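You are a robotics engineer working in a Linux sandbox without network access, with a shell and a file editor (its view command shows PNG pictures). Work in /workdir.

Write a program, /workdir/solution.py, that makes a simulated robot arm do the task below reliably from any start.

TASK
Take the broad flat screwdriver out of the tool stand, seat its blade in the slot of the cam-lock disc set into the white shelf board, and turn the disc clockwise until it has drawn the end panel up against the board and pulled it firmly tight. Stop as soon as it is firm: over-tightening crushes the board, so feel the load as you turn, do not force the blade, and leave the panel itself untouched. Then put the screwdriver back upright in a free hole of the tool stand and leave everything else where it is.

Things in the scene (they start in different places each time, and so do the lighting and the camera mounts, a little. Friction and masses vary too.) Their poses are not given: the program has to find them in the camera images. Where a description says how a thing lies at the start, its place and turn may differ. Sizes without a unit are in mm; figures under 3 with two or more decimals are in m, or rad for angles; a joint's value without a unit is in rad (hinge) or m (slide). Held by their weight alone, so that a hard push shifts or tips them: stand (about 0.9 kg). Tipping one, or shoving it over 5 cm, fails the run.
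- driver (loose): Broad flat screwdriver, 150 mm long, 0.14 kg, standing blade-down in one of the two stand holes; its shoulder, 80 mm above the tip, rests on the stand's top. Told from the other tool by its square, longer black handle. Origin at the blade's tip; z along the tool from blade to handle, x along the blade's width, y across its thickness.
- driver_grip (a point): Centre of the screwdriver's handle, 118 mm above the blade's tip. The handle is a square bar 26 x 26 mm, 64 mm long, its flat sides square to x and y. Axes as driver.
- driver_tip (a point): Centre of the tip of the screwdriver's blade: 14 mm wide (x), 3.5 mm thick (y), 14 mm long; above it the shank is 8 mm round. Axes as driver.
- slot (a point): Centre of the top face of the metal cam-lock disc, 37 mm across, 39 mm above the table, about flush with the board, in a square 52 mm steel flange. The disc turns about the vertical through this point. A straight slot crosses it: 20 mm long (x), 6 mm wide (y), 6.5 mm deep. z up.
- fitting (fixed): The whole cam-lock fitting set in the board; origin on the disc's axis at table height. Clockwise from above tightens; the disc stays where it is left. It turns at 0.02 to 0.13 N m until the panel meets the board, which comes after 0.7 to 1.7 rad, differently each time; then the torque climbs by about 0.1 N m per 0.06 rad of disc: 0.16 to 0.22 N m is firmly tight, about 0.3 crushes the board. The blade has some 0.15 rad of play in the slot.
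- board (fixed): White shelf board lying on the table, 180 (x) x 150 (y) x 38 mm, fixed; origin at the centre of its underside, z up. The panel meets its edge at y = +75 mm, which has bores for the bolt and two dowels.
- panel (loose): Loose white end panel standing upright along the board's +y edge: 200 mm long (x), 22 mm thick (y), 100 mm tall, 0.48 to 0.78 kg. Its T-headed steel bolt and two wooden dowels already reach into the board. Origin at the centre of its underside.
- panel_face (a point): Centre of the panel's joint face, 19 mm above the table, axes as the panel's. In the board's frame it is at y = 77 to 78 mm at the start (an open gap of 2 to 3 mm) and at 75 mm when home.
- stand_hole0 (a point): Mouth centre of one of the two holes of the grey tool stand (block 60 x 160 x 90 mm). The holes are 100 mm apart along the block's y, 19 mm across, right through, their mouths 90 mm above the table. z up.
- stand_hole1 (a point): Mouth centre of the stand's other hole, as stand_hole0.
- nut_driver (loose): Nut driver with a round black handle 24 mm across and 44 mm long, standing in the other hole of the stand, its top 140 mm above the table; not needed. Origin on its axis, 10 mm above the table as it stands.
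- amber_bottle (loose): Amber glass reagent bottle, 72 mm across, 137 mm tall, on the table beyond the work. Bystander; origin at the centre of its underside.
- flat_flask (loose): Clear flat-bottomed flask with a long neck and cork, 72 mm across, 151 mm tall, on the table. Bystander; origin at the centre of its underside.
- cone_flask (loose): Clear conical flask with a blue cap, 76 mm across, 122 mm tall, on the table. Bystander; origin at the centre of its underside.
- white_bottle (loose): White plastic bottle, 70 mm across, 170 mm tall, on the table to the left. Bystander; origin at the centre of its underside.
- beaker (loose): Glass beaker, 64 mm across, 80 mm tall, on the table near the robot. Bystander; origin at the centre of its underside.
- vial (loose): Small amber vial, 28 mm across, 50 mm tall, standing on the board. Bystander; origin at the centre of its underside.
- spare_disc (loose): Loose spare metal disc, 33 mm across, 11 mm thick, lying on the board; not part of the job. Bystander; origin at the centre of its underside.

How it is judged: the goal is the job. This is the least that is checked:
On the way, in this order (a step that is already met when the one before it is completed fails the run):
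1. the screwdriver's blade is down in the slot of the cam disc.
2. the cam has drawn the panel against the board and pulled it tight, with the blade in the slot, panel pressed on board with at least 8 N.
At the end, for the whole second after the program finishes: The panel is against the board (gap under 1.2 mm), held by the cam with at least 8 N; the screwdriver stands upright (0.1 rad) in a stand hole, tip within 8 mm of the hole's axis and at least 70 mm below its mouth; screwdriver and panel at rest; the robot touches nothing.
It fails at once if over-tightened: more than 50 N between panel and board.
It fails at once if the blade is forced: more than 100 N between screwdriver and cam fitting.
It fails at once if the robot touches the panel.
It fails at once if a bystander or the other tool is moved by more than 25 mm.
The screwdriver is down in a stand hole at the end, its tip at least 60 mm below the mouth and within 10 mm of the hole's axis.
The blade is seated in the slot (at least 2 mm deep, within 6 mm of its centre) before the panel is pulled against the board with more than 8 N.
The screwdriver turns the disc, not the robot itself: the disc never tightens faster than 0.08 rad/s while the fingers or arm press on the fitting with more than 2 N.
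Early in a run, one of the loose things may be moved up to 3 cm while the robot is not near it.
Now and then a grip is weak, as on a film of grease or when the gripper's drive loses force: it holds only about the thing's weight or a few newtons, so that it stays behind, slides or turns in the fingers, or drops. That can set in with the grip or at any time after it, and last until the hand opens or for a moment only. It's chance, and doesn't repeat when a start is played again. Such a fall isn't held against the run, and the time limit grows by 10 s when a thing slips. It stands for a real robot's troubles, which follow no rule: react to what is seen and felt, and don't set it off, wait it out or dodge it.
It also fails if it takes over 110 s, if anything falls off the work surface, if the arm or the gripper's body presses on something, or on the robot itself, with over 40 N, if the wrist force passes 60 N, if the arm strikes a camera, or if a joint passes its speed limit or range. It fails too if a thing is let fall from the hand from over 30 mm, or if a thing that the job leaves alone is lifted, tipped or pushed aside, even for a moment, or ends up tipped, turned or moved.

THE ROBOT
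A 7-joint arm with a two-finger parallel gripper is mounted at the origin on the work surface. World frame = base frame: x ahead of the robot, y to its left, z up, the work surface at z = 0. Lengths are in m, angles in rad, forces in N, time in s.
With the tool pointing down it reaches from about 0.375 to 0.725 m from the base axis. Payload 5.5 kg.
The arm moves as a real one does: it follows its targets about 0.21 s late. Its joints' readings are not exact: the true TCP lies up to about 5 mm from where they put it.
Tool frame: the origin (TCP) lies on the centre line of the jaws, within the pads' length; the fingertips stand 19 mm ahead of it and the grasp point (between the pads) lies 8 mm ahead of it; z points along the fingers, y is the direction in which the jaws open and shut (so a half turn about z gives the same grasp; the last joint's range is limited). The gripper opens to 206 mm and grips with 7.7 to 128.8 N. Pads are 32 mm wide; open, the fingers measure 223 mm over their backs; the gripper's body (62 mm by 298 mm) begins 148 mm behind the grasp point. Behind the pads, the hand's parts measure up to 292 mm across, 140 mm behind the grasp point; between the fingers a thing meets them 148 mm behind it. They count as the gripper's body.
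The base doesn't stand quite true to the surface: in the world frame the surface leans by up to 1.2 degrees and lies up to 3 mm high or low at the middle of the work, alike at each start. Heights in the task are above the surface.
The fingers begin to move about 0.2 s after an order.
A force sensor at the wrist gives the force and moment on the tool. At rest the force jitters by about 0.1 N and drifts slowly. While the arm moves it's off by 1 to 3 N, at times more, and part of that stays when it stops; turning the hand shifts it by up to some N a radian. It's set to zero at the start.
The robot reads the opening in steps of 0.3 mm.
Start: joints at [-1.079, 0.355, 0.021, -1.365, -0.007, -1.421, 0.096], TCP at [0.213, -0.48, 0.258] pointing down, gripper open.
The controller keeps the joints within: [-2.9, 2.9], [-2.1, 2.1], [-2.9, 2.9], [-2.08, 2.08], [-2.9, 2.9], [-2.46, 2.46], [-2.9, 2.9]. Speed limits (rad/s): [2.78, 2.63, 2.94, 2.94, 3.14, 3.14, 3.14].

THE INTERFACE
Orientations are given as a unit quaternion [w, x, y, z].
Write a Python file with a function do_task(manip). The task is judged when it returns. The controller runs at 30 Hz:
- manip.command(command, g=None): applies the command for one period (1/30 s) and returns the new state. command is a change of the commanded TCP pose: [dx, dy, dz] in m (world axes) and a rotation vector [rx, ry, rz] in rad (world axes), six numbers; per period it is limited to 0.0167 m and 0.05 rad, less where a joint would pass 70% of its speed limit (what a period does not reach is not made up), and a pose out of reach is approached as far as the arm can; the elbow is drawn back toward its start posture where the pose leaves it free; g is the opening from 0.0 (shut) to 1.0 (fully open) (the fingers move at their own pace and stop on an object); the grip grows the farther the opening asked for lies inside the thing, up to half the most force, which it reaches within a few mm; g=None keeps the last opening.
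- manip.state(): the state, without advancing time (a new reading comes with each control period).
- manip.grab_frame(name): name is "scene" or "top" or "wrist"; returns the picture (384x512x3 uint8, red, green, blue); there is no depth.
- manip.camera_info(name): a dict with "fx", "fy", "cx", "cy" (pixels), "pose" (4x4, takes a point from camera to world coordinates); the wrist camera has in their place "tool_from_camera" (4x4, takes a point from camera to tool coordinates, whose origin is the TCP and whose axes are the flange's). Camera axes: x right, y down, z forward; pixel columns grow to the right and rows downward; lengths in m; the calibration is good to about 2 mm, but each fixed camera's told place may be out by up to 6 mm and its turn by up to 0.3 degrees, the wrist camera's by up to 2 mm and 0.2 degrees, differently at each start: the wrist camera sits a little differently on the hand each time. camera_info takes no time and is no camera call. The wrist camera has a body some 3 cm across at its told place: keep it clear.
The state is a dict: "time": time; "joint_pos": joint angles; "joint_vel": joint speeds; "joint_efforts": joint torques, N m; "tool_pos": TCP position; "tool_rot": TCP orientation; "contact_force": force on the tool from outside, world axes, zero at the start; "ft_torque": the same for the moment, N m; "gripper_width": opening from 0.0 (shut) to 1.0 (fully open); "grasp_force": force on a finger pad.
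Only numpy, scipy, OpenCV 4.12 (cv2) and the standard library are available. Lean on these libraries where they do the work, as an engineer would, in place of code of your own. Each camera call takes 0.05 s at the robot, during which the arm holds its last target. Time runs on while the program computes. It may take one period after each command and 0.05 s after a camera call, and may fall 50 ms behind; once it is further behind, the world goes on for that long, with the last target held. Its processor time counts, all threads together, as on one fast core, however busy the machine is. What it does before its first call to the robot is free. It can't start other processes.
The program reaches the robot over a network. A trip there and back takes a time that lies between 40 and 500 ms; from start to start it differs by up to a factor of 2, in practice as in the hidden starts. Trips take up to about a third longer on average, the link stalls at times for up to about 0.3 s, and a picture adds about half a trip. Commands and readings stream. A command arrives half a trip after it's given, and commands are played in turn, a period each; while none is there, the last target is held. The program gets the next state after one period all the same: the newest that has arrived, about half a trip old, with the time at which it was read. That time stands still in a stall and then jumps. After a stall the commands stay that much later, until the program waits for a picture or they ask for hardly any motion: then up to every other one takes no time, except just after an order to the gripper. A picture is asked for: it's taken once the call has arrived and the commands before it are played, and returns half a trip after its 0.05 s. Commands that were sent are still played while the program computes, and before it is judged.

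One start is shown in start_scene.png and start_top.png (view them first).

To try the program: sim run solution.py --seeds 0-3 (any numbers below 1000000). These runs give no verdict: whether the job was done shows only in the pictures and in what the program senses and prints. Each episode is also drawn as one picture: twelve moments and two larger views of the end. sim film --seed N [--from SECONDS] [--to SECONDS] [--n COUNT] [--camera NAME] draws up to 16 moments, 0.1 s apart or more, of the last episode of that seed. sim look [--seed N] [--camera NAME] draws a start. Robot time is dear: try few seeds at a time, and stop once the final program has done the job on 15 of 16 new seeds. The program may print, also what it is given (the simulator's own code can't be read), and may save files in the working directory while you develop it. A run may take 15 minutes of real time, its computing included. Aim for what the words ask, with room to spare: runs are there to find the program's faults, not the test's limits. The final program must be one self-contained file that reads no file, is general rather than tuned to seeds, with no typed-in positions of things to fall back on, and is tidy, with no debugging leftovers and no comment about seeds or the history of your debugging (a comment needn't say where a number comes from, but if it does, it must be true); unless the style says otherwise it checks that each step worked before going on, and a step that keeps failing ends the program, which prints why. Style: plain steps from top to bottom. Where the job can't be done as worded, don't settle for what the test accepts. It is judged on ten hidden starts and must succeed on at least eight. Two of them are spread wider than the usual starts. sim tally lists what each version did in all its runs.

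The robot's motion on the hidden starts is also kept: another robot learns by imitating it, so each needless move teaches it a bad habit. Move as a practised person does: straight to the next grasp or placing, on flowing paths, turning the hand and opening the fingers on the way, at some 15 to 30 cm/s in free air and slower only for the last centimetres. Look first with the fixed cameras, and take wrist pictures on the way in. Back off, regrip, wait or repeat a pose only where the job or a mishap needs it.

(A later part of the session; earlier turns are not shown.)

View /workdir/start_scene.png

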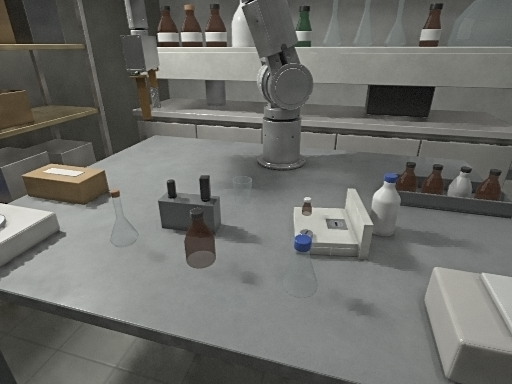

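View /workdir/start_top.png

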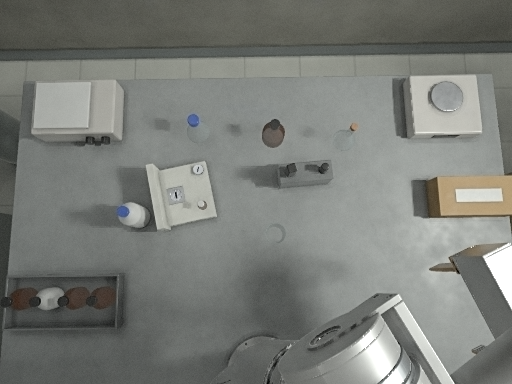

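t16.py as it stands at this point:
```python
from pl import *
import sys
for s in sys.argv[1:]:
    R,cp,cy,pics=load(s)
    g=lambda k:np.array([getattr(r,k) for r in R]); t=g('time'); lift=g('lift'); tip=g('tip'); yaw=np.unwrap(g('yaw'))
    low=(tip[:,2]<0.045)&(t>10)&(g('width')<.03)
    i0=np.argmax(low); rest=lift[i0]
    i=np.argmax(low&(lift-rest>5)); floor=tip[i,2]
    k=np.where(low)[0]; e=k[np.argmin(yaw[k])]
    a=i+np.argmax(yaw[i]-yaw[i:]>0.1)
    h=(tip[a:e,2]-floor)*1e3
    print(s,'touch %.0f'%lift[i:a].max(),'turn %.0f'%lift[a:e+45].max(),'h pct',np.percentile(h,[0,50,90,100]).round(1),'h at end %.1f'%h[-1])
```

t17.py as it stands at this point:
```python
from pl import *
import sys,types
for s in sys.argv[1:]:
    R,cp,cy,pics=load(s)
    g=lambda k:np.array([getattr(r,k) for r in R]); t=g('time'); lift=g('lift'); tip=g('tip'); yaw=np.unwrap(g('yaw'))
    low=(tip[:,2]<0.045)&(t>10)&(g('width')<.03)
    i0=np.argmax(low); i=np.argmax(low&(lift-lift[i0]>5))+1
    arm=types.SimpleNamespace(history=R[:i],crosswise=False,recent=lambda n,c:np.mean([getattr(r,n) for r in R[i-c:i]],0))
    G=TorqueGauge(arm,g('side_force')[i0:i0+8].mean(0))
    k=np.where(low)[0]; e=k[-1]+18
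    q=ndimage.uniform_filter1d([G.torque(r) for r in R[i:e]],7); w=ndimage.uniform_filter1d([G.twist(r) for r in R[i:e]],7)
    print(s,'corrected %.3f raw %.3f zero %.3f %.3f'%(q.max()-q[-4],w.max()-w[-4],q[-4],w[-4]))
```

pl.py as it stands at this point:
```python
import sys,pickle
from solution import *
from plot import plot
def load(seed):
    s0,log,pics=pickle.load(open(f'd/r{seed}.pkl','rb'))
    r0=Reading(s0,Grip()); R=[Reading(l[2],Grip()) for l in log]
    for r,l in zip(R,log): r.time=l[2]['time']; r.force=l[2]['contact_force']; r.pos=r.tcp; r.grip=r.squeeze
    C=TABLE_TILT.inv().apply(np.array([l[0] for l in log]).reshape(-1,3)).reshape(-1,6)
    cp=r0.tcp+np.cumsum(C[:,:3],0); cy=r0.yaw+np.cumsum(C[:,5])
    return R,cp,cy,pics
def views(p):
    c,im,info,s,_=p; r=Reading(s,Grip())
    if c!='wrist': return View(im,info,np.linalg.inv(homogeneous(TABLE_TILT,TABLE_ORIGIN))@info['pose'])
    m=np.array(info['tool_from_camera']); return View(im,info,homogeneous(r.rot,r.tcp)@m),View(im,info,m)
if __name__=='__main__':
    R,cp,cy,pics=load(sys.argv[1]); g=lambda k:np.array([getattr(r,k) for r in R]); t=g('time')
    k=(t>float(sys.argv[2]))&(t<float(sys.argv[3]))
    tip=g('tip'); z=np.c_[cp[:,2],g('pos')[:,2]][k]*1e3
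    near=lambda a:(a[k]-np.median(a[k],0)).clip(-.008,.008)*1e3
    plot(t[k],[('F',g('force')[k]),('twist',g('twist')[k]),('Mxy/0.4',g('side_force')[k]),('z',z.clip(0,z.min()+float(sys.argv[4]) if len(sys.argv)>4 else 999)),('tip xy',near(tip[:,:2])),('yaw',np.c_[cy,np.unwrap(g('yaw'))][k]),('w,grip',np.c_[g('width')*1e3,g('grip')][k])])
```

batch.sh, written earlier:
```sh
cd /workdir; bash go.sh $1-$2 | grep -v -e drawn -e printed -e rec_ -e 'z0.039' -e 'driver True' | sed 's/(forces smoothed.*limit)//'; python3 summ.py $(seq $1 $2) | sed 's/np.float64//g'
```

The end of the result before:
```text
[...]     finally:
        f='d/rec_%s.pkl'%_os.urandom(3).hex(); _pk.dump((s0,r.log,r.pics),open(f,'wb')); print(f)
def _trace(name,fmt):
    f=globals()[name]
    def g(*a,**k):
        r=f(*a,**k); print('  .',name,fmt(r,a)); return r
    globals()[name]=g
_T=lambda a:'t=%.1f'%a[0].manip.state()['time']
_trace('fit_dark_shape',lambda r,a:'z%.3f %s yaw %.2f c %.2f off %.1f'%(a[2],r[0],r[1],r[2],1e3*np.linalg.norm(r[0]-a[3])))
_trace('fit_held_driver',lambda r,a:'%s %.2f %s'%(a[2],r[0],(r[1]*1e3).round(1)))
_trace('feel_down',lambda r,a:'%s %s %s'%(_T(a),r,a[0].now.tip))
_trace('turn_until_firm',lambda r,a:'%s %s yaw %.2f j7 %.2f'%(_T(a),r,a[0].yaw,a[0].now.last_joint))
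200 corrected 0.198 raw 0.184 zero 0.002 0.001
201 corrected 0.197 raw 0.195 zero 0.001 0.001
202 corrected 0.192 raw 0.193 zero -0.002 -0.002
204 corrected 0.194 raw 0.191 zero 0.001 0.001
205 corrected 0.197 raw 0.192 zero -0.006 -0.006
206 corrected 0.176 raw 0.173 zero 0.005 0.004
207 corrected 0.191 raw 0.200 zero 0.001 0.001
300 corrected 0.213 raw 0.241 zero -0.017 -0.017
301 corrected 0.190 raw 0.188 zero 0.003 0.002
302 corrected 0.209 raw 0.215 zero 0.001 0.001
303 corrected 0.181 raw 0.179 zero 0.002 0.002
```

```bash
cd /workdir && bash batch.sh 400 407 | grep -v -e 'feel_down' ; python3 t16.py $(seq 400 407)
```

```text
seed 400: ran (43.76 s, 0.42 s of it while the program computed)
  peaks : {'wrist_N': 18.45, 'joint_speed': 0.33}
      . fit_dark_shape z0.160 [ 0.332  -0.3519] yaw -0.57 c 0.54 off 12.7
      . fit_held_driver False 1.14 [ 0.6 -0.4  8.   0. ]
      . fit_dark_shape z0.037 [0.4181 0.1503] yaw -0.17 c 1.07 off 2.1
      . turn_until_firm t=26.9 True yaw -1.47 j7 1.86
    Tightened to 0.19 N m.
      . fit_held_driver False 0.78 [0.6 0.2 7.7 0. ]
      . fit_dark_shape z0.090 [ 0.3335 -0.3508] yaw -0.02 c 0.33 off 1.8
      . fit_dark_shape z0.160 [ 0.3339 -0.3504] yaw 0.29 c 0.28 off 0.6
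    The screwdriver is back in the stand.
seed 401: ran (45.87 s, 0.33 s of it while the program computed)
  peaks : {'wrist_N': 26.54, 'joint_speed': 0.3}
      . fit_dark_shape z0.160 [ 0.6353 -0.3183] yaw 0.01 c 0.51 off 6.4
      . fit_held_driver False 1.19 [-0.9 -1.   8.   0. ]
      . fit_dark_shape z0.037 [0.5717 0.0683] yaw 0.24 c 1.35 off 2.5
      . turn_until_firm t=29.6 True yaw -1.37 j7 1.54
    Tightened to 0.21 N m.
      . fit_held_driver False 0.78 [-0.9  0.   7.2  0. ]
      . fit_dark_shape z0.090 [ 0.6353 -0.3184] yaw -0.03 c 0.30 off 0.2
      . fit_dark_shape z0.160 [ 0.6355 -0.3192] yaw 0.40 c 0.36 off 0.8
    The screwdriver is back in the stand.
seed 402: ran (39.99 s, 0.42 s of it while the program computed)
  peaks : {'wrist_N': 17.73, 'joint_speed': 0.26}
      . fit_dark_shape z0.160 [ 0.4596 -0.2583] yaw 0.17 c 0.50 off 3.7
      . fit_held_driver False 1.06 [ 0.  -0.6  8.   0. ]
      . fit_dark_shape z0.037 [0.5731 0.2593] yaw -0.21 c 1.30 off 8.5
      . turn_until_firm t=23.8 True yaw -1.39 j7 1.89
    Tightened to 0.20 N m.
      . fit_held_driver False 0.79 [ 0.  -0.2  8.5  0. ]
      . fit_dark_shape z0.090 [ 0.4605 -0.2581] yaw -0.04 c 0.51 off 1.0
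      . fit_dark_shape z0.160 [ 0.4599 -0.2588] yaw 0.38 c 0.46 off 0.9
    The screwdriver is back in the stand.
seed 403: ran (45.39 s, 0.36 s of it while the program computed)
  peaks : {'wrist_N': 27.93, 'joint_speed': 0.19}
      . fit_dark_shape z0.160 [ 0.4792 -0.2685] yaw 0.06 c 0.50 off 4.1
    Weak grip: setting the screwdriver down to grip it again.
      . fit_held_driver False 1.13 [-0.7  0.4  8.   0. ]
      . fit_dark_shape z0.037 [0.5416 0.1983] yaw 0.24 c 1.10 off 2.8
      . turn_until_firm t=29.4 True yaw -1.19 j7 1.59
    Tightened to 0.23 N m.
      . fit_held_driver False 0.72 [-0.7  0.5  8.6  0. ]
      . fit_dark_shape z0.090 [ 0.4804 -0.2673] yaw 0.05 c 0.32 off 1.7
      . fit_dark_shape z0.160 [ 0.4806 -0.2677] yaw 0.56 c 0.37 off 0.4
    The screwdriver is back in the stand.
seed 404: ran (48.07 s, 0.43 s of it while the program computed)
  peaks : {'wrist_N': 22.64, 'joint_speed': 0.21}
      . fit_dark_shape z0.160 [ 0.567 -0.166] yaw 0.10 c 0.46 off 3.0
      . fit_held_driver False 0.94 [-1.  1.  8.  0.]
      . fit_dark_shape z0.037 [0.5253 0.2068] yaw -0.03 c 0.85 off 4.0
      . turn_until_firm t=30.3 True yaw -1.49 j7 1.91
    Tightened to 0.20 N m.
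      . fit_held_driver False 0.91 [-1.   0.1  8.4  0. ]
      . fit_dark_shape z0.090 [ 0.5663 -0.1643] yaw 0.06 c 0.32 off 1.9
      . fit_dark_shape z0.160 [ 0.5661 -0.1649] yaw 0.29 c 0.34 off 0.6
    The screwdriver is back in the stand.
seed 405: ran (51.1 s, 0.41 s of it while the program computed)
  peaks : {'wrist_N': 27.92, 'joint_speed': 0.35}
      . fit_dark_shape z0.160 [ 0.4229 -0.1642] yaw -0.60 c 0.32 off 2.1
      . fit_held_driver False 0.71 [ 1.4 -0.2  8.   0. ]
      . fit_dark_shape z0.037 [0.524  0.0341] yaw 0.26 c 0.43 off 9.2
      . fit_dark_shape z0.037 [0.5254 0.0326] yaw 0.26 c 0.41 off 2.0
      . turn_until_firm t=34.0 True yaw 0.29 j7 -0.21
    Tightened to 0.21 N m.
      . fit_dark_shape z0.090 [ 0.4221 -0.165 ] yaw 0.12 c 0.15 off 1.2
      . fit_dark_shape z0.160 [ 0.4224 -0.1656] yaw 0.50 c 0.42 off 0.7
    The screwdriver is back in the stand.
seed 406: ran (44.48 s, 0.33 s of it while the program computed)
  peaks : {'wrist_N': 31.3, 'joint_speed': 0.21}
      . fit_dark_shape z0.160 [ 0.4767 -0.3486] yaw -0.01 c 0.31 off 8.8
      . fit_held_driver False 1.05 [-0.7  0.5  8.   0. ]
      . fit_dark_shape z0.037 [0.5092 0.02  ] yaw -0.10 c 1.18 off 4.4
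      . turn_until_firm t=28.3 True yaw -1.68 j7 1.76
    Tightened to 0.19 N m.
      . fit_held_driver False 1.14 [-0.7 -0.1  6.9  0. ]
      . fit_dark_shape z0.090 [ 0.4787 -0.3471] yaw 0.02 c 0.41 off 2.6
      . fit_dark_shape z0.160 [ 0.4783 -0.3478] yaw 0.09 c 0.48 off 0.8
    The screwdriver is back in the stand.
seed 407: ran (41.61 s, 0.54 s of it while the program computed)
  peaks : {'wrist_N': 15.36, 'joint_speed': 0.26}
      . fit_dark_shape z0.160 [ 0.475  -0.1955] yaw -0.35 c 0.28 off 7.4
      . fit_held_driver False 0.92 [ 1. -1.  8.  0.]
      . fit_dark_shape z0.037 [0.6062 0.0731] yaw -0.04 c 1.20 off 5.3
      . turn_until_firm t=26.5 True yaw -1.48 j7 1.66
    Tightened to 0.19 N m.
      . fit_held_driver False 1.09 [1.  0.4 7.2 0. ]
      . fit_dark_shape z0.090 [ 0.4787 -0.1945] yaw -0.04 c 0.44 off 3.8
      . fit_dark_shape z0.160 [ 0.4785 -0.1957] yaw 0.29 c 0.57 off 1.2
    The screwdriver is back in the stand.
8 run
400 held 6.7-40.2 weak None maxside 5.1 side in stand 0.3
401 held 7.0-42.3 weak None maxside 7.4 side in stand 0.7
402 held 6.1-36.6 weak None maxside 8.0 side in stand 0.3
403 held 6.1-42.1 weak ((6.475), (8.7083), (0.0)) maxside 11.1 side in stand 0.6
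404 held 7.7-44.1 weak None maxside 10.9 side in stand 1.8
405 held 7.2-47.4 weak None maxside 11.9 side in stand 0.3
406 held 6.3-40.9 weak None maxside 7.7 side in stand 0.3
407 held 6.2-38.2 weak None maxside 8.8 side in stand 0.3
400 touch 19 turn 5 h pct [1.  1.5 1.8 2.3] h at end 1.4
401 touch 27 turn 4 h pct [1.  1.5 2.1 2.6] h at end 1.0
402 touch 18 turn 8 h pct [0.7 1.4 2.2 2.4] h at end 0.7
403 touch 28 turn 6 h pct [0.6 1.7 2.5 2.8] h at end 1.2
404 touch 23 turn 5 h pct [0.1 1.5 2.2 2.6] h at end 1.5
405 touch 29 turn 11 h pct [0.1 1.5 2.  2.5] h at end 1.1
406 touch 32 turn 4 h pct [1.2 1.5 2.1 2.6] h at end 1.4
407 touch 16 turn 15 h pct [0.9 1.7 2.3 2.6] h at end 0.9
```

```bash
cd /workdir && python3 t17.py 400 401 402 403 404 406 407; python3 pl.py 403 24 33 15; grep drawn o.txt
```

View /workdir/m.png

```text
400 corrected 0.189 raw 0.189 zero 0.002 0.002
401 corrected 0.215 raw 0.217 zero -0.003 -0.003
402 corrected 0.198 raw 0.199 zero 0.003 0.003
403 corrected 0.220 raw 0.204 zero 0.002 0.001
404 corrected 0.209 raw 0.210 zero -0.006 -0.007
406 corrected 0.194 raw 0.192 zero -0.006 -0.005
407 corrected 0.190 raw 0.170 zero -0.004 -0.004
seed 400 drawn, picture: /workdir/pics/film_94_400.png
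seed 401 drawn, picture: /workdir/pics/film_94_401.png
seed 402 drawn, picture: /workdir/pics/film_94_402.png
seed 403 drawn, picture: /workdir/pics/film_94_403.png
seed 404 drawn, picture: /workdir/pics/film_94_404.png
seed 405 drawn, picture: /workdir/pics/film_94_405.png
seed 406 drawn, picture: /workdir/pics/film_94_406.png
seed 407 drawn, picture: /workdir/pics/film_94_407.png
```

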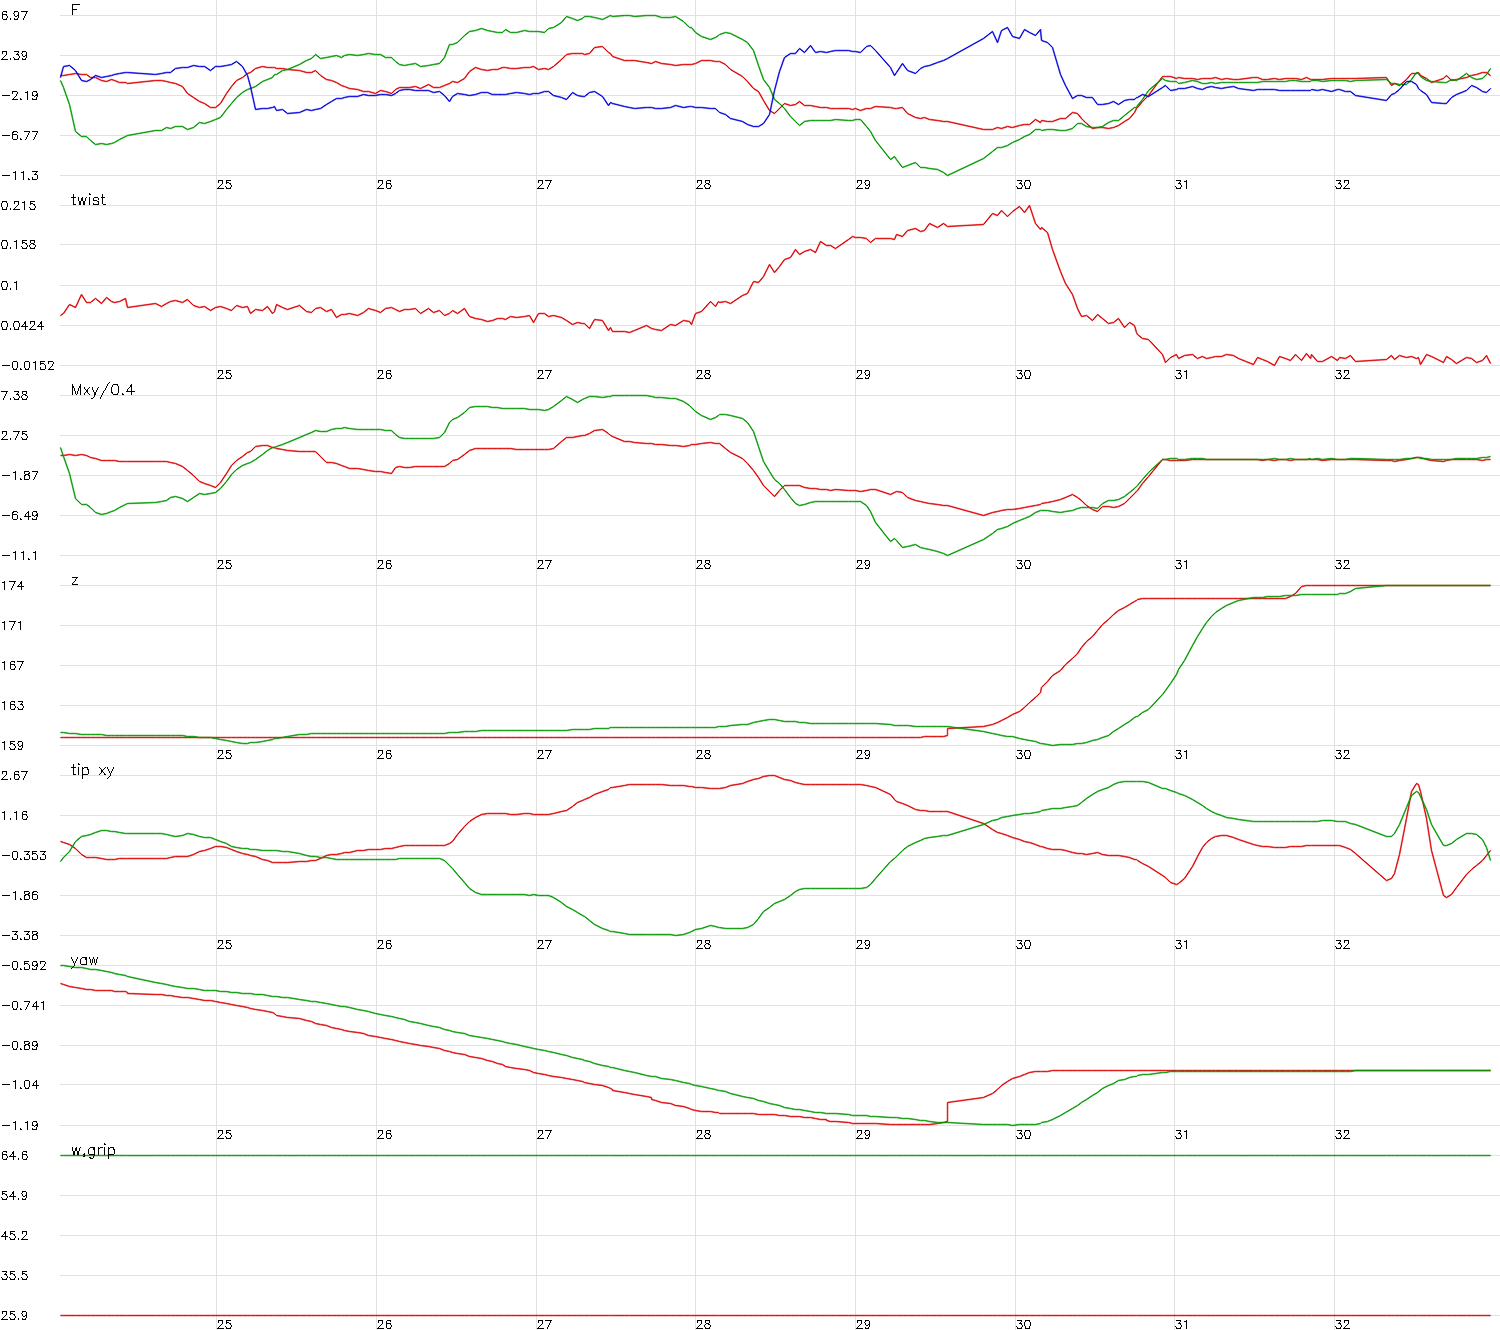

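```bash
cd /workdir && sim run solution.py --seeds 408-415
```

View /workdir/pics/film_94_403.png

View /workdir/pics/film_94_405.png

```text
seed 408: ran (49.39 s, 0.31 s of it while the program computed)
  peaks (forces smoothed over 0.04 s; joint_speed as a share of its limit): {'wrist_N': 19.88, 'joint_speed': 0.23}
  printed:
    Tightened to 0.18 N m.
    The screwdriver is back in the stand.
seed 409: ran (48.83 s, 0.38 s of it while the program computed)
  peaks (forces smoothed over 0.04 s; joint_speed as a share of its limit): {'wrist_N': 19.32, 'joint_speed': 0.19}
  printed:
    Tightened to 0.19 N m.
    The screwdriver is back in the stand.
seed 410: ran (48.46 s, 0.4 s of it while the program computed)
  peaks (forces smoothed over 0.04 s; joint_speed as a share of its limit): {'wrist_N': 20.21, 'joint_speed': 0.21}
  printed:
    Tightened to 0.18 N m.
    The screwdriver is back in the stand.
seed 411: ran (49.33 s, 0.34 s of it while the program computed)
  peaks (forces smoothed over 0.04 s; joint_speed as a share of its limit): {'wrist_N': 16.35, 'joint_speed': 0.31}
  printed:
    Tightened to 0.19 N m.
    The screwdriver is back in the stand.
seed 412: ran (58.43 s, 0.55 s of it while the program computed)
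  peaks (forces smoothed over 0.04 s; joint_speed as a share of its limit): {'wrist_N': 32.03, 'joint_speed': 0.33}
  printed:
    Weak grip: setting the screwdriver down to grip it again.
    Tightened to 0.18 N m.
    The hole cannot be made out.
    The screwdriver is back in the stand.
seed 413: ran (47.38 s, 0.33 s of it while the program computed)
  peaks (forces smoothed over 0.04 s; joint_speed as a share of its limit): {'wrist_N': 21.42, 'joint_speed': 0.32}
  printed:
    Tightened to 0.20 N m.
    The screwdriver is back in the stand.
seed 414: ran (50.07 s, 0.31 s of it while the program computed)
  peaks (forces smoothed over 0.04 s; joint_speed as a share of its limit): {'wrist_N': 16.34, 'joint_speed': 0.34}
  printed:
    Tightened to 0.21 N m.
    The screwdriver is back in the stand.
seed 415: ran (49.76 s, 0.25 s of it while the program computed)
  peaks (forces smoothed over 0.04 s; joint_speed as a share of its limit): {'wrist_N': 22.85, 'joint_speed': 0.22}
  printed:
    Tightened to 0.17 N m.
    The screwdriver is back in the stand.
seed 408 drawn, picture: /workdir/pics/film_102_408.png
seed 409 drawn, picture: /workdir/pics/film_102_409.png
seed 410 drawn, picture: /workdir/pics/film_102_410.png
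seed 411 drawn, picture: /workdir/pics/film_102_411.png
seed 412 drawn, picture: /workdir/pics/film_102_412.png
seed 413 drawn, picture: /workdir/pics/film_102_413.png
seed 414 drawn, picture: /workdir/pics/film_102_414.png
seed 415 drawn, picture: /workdir/pics/film_102_415.png
8 run
```

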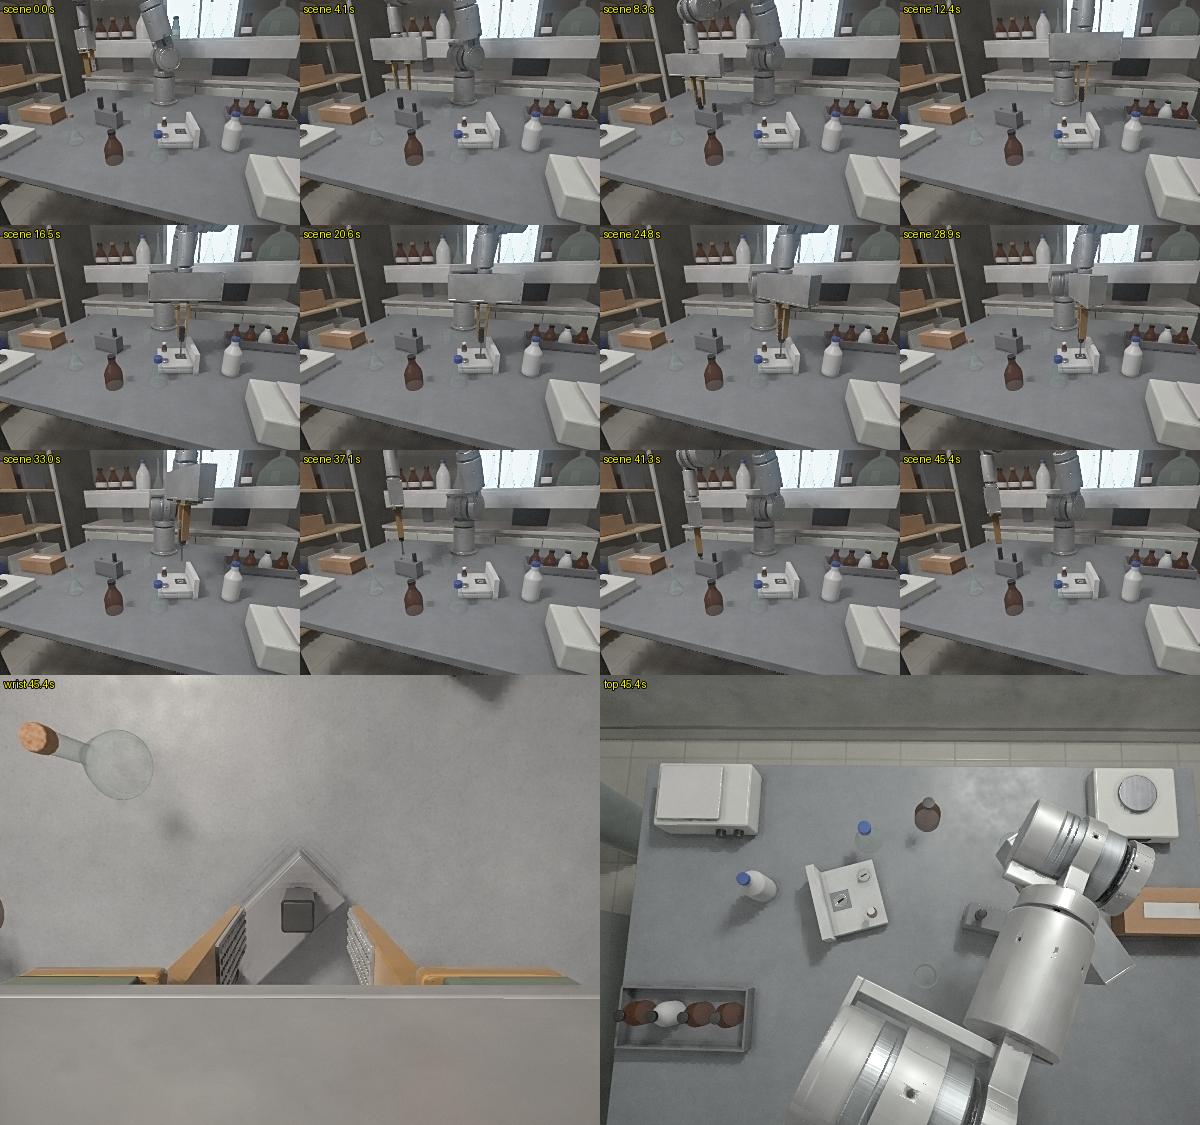

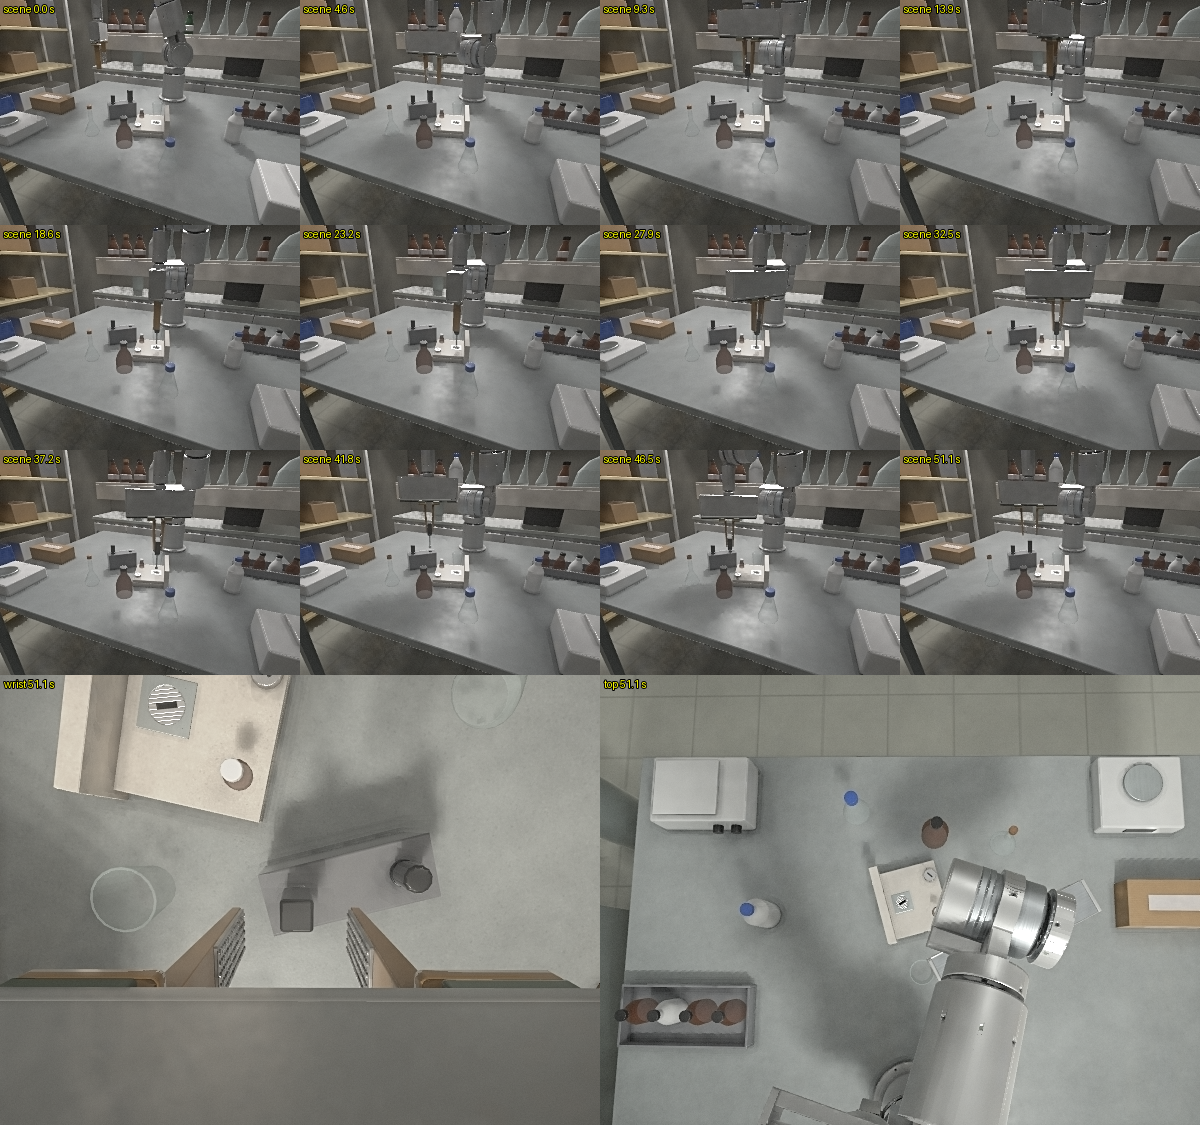

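```bash
cd /workdir && python3 - <<'E'
import cv2,glob,numpy as np
t=[]
for s in range(400,416):
    im=cv2.imread(glob.glob(f'pics/film_*_{s}.png')[0])
    a=im[60:200,60:280]; b=im[510:650,960:1180]; w=cv2.resize(im[675:1000,:600],(258,140))
    x=np.hstack([a,b,w]); cv2.putText(x,str(s),(2,14),0,.5,(0,255,255),1); t.append(x)
cv2.imwrite('m.png',np.hstack([np.vstack(t[:8]),np.vstack(t[8:])]))
E
sim tally | tail -8; python3 -m pyflakes solution.py 2>&1 | head; grep -n -i -E 'seed|debug|DBG|open\(' solution.py
```

View /workdir/pics/film_102_412.png

View /workdir/m.png

```text
version 16, dev.py: 1 runs, on seeds 19; peak wrist force 40 N, highest fall 1 mm, largest shift of a thing to be left alone 0 mm
version 17, dev.py: 1 runs, on seeds 20; peak wrist force 25 N, highest fall 2 mm, largest shift of a thing to be left alone 1 mm
version 18, dev.py: 8 runs, on seeds 200-207; peak wrist force 43 N, highest fall 2 mm, largest shift of a thing to be left alone 1 mm
version 19, dev.py: 1 runs, on seeds 21; peak wrist force 16 N, highest fall 1 mm, largest shift of a thing to be left alone 0 mm
version 20, dev.py: 1 runs, on seeds 22; peak wrist force 43 N, highest fall 1 mm, largest shift of a thing to be left alone 1 mm
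version 21, dev.py: 4 runs, on seeds 300-303; peak wrist force 41 N, highest fall 2 mm, largest shift of a thing to be left alone 0 mm
version 22, dev.py: 8 runs, on seeds 400-407; peak wrist force 31 N, highest fall 2 mm, largest shift of a thing to be left alone 0 mm
version 23, solution.py as it stands: 8 runs, on seeds 408-415; peak wrist force 32 N, highest fall 1 mm, largest shift of a thing to be left alone 2 mm
```

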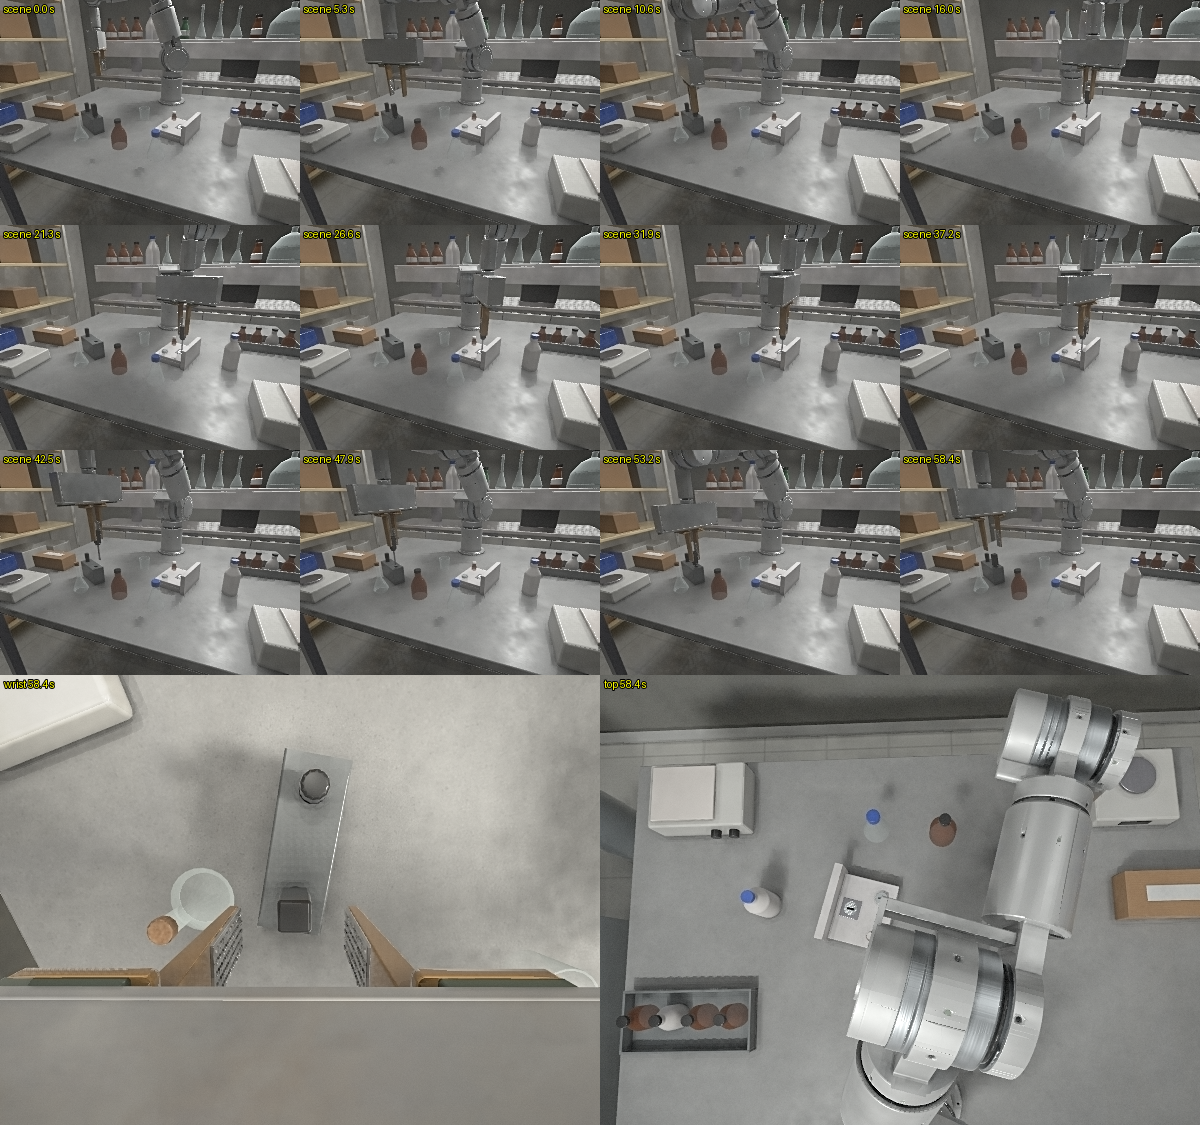

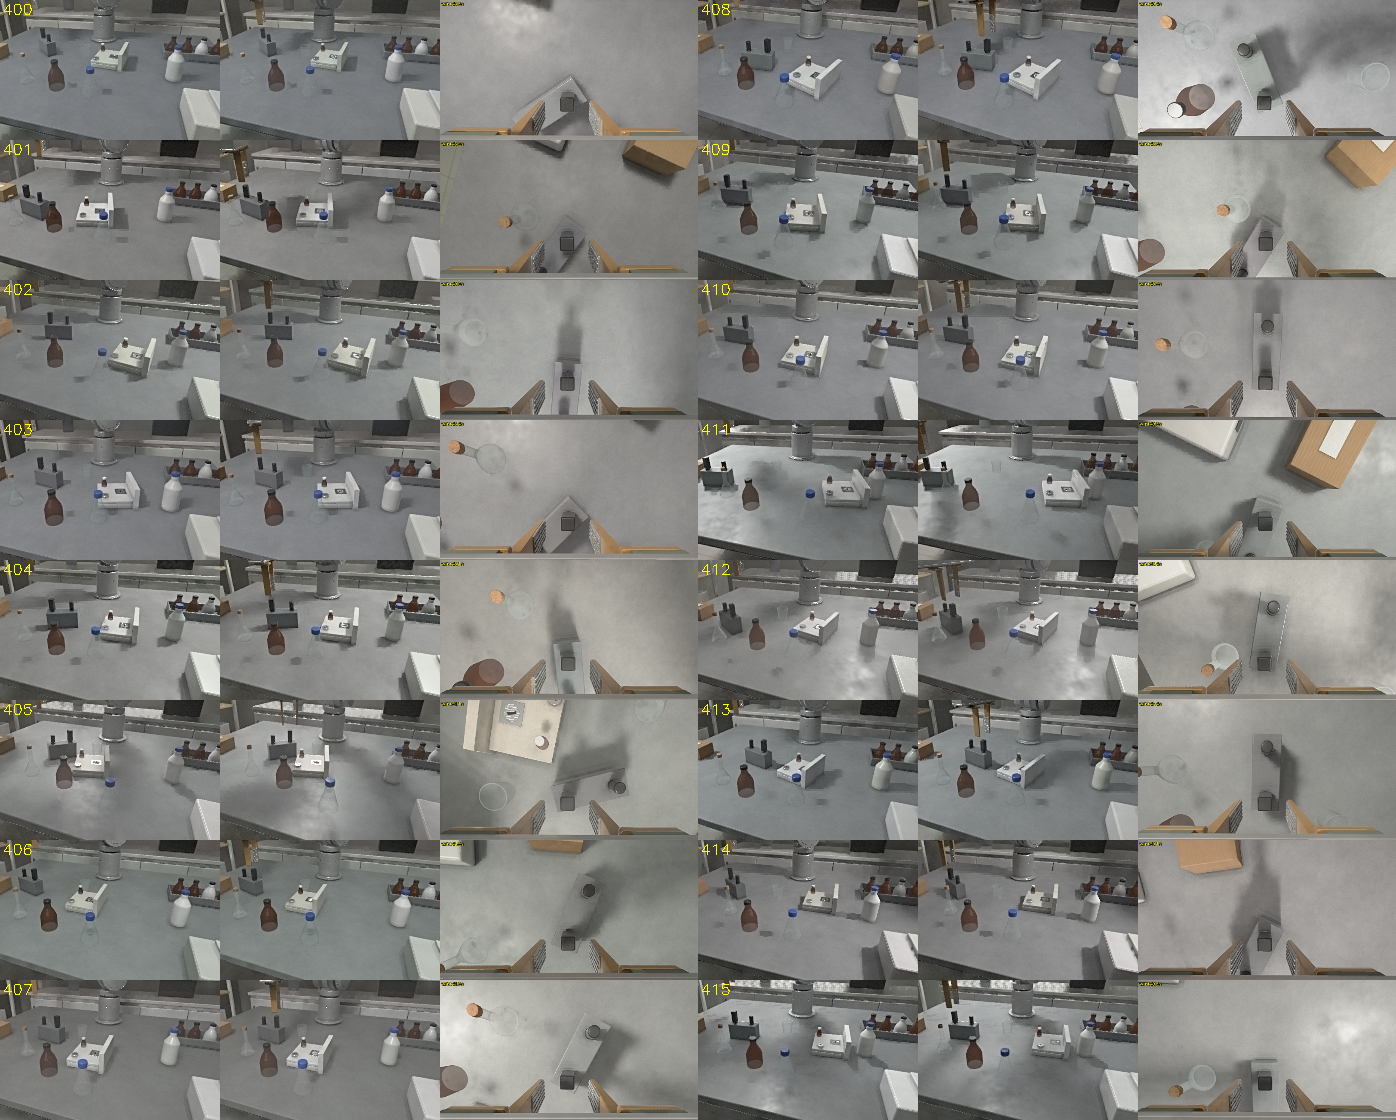

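```bash
cd /workdir && sim tally; python3 -c "import ast;ast.parse(open('solution.py').read());print('ok')"
```

```text
versions 1-11: 66 runs
version 12, dev.py: 1 runs, on seeds 12; peak wrist force 35 N, highest fall 1 mm, largest shift of a thing to be left alone 4 mm
version 13, dev.py: 1 runs, on seeds 17; peak wrist force 33 N, highest fall 1 mm, largest shift of a thing to be left alone 0 mm
version 14, dev.py: 1 runs, on seeds 18; peak wrist force 60 N, highest fall 13 mm, largest shift of a thing to be left alone 0 mm
version 15, dev.py: 1 runs, on seeds 18; peak wrist force 26 N, highest fall 8 mm, largest shift of a thing to be left alone 0 mm
version 16, dev.py: 1 runs, on seeds 19; peak wrist force 40 N, highest fall 1 mm, largest shift of a thing to be left alone 0 mm
version 17, dev.py: 1 runs, on seeds 20; peak wrist force 25 N, highest fall 2 mm, largest shift of a thing to be left alone 1 mm
version 18, dev.py: 8 runs, on seeds 200-207; peak wrist force 43 N, highest fall 2 mm, largest shift of a thing to be left alone 1 mm
version 19, dev.py: 1 runs, on seeds 21; peak wrist force 16 N, highest fall 1 mm, largest shift of a thing to be left alone 0 mm
version 20, dev.py: 1 runs, on seeds 22; peak wrist force 43 N, highest fall 1 mm, largest shift of a thing to be left alone 1 mm
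version 21, dev.py: 4 runs, on seeds 300-303; peak wrist force 41 N, highest fall 2 mm, largest shift of a thing to be left alone 0 mm
version 22, dev.py: 8 runs, on seeds 400-407; peak wrist force 31 N, highest fall 2 mm, largest shift of a thing to be left alone 0 mm
version 23, solution.py as it stands: 8 runs, on seeds 408-415; peak wrist force 32 N, highest fall 1 mm, largest shift of a thing to be left alone 2 mm
ok
```

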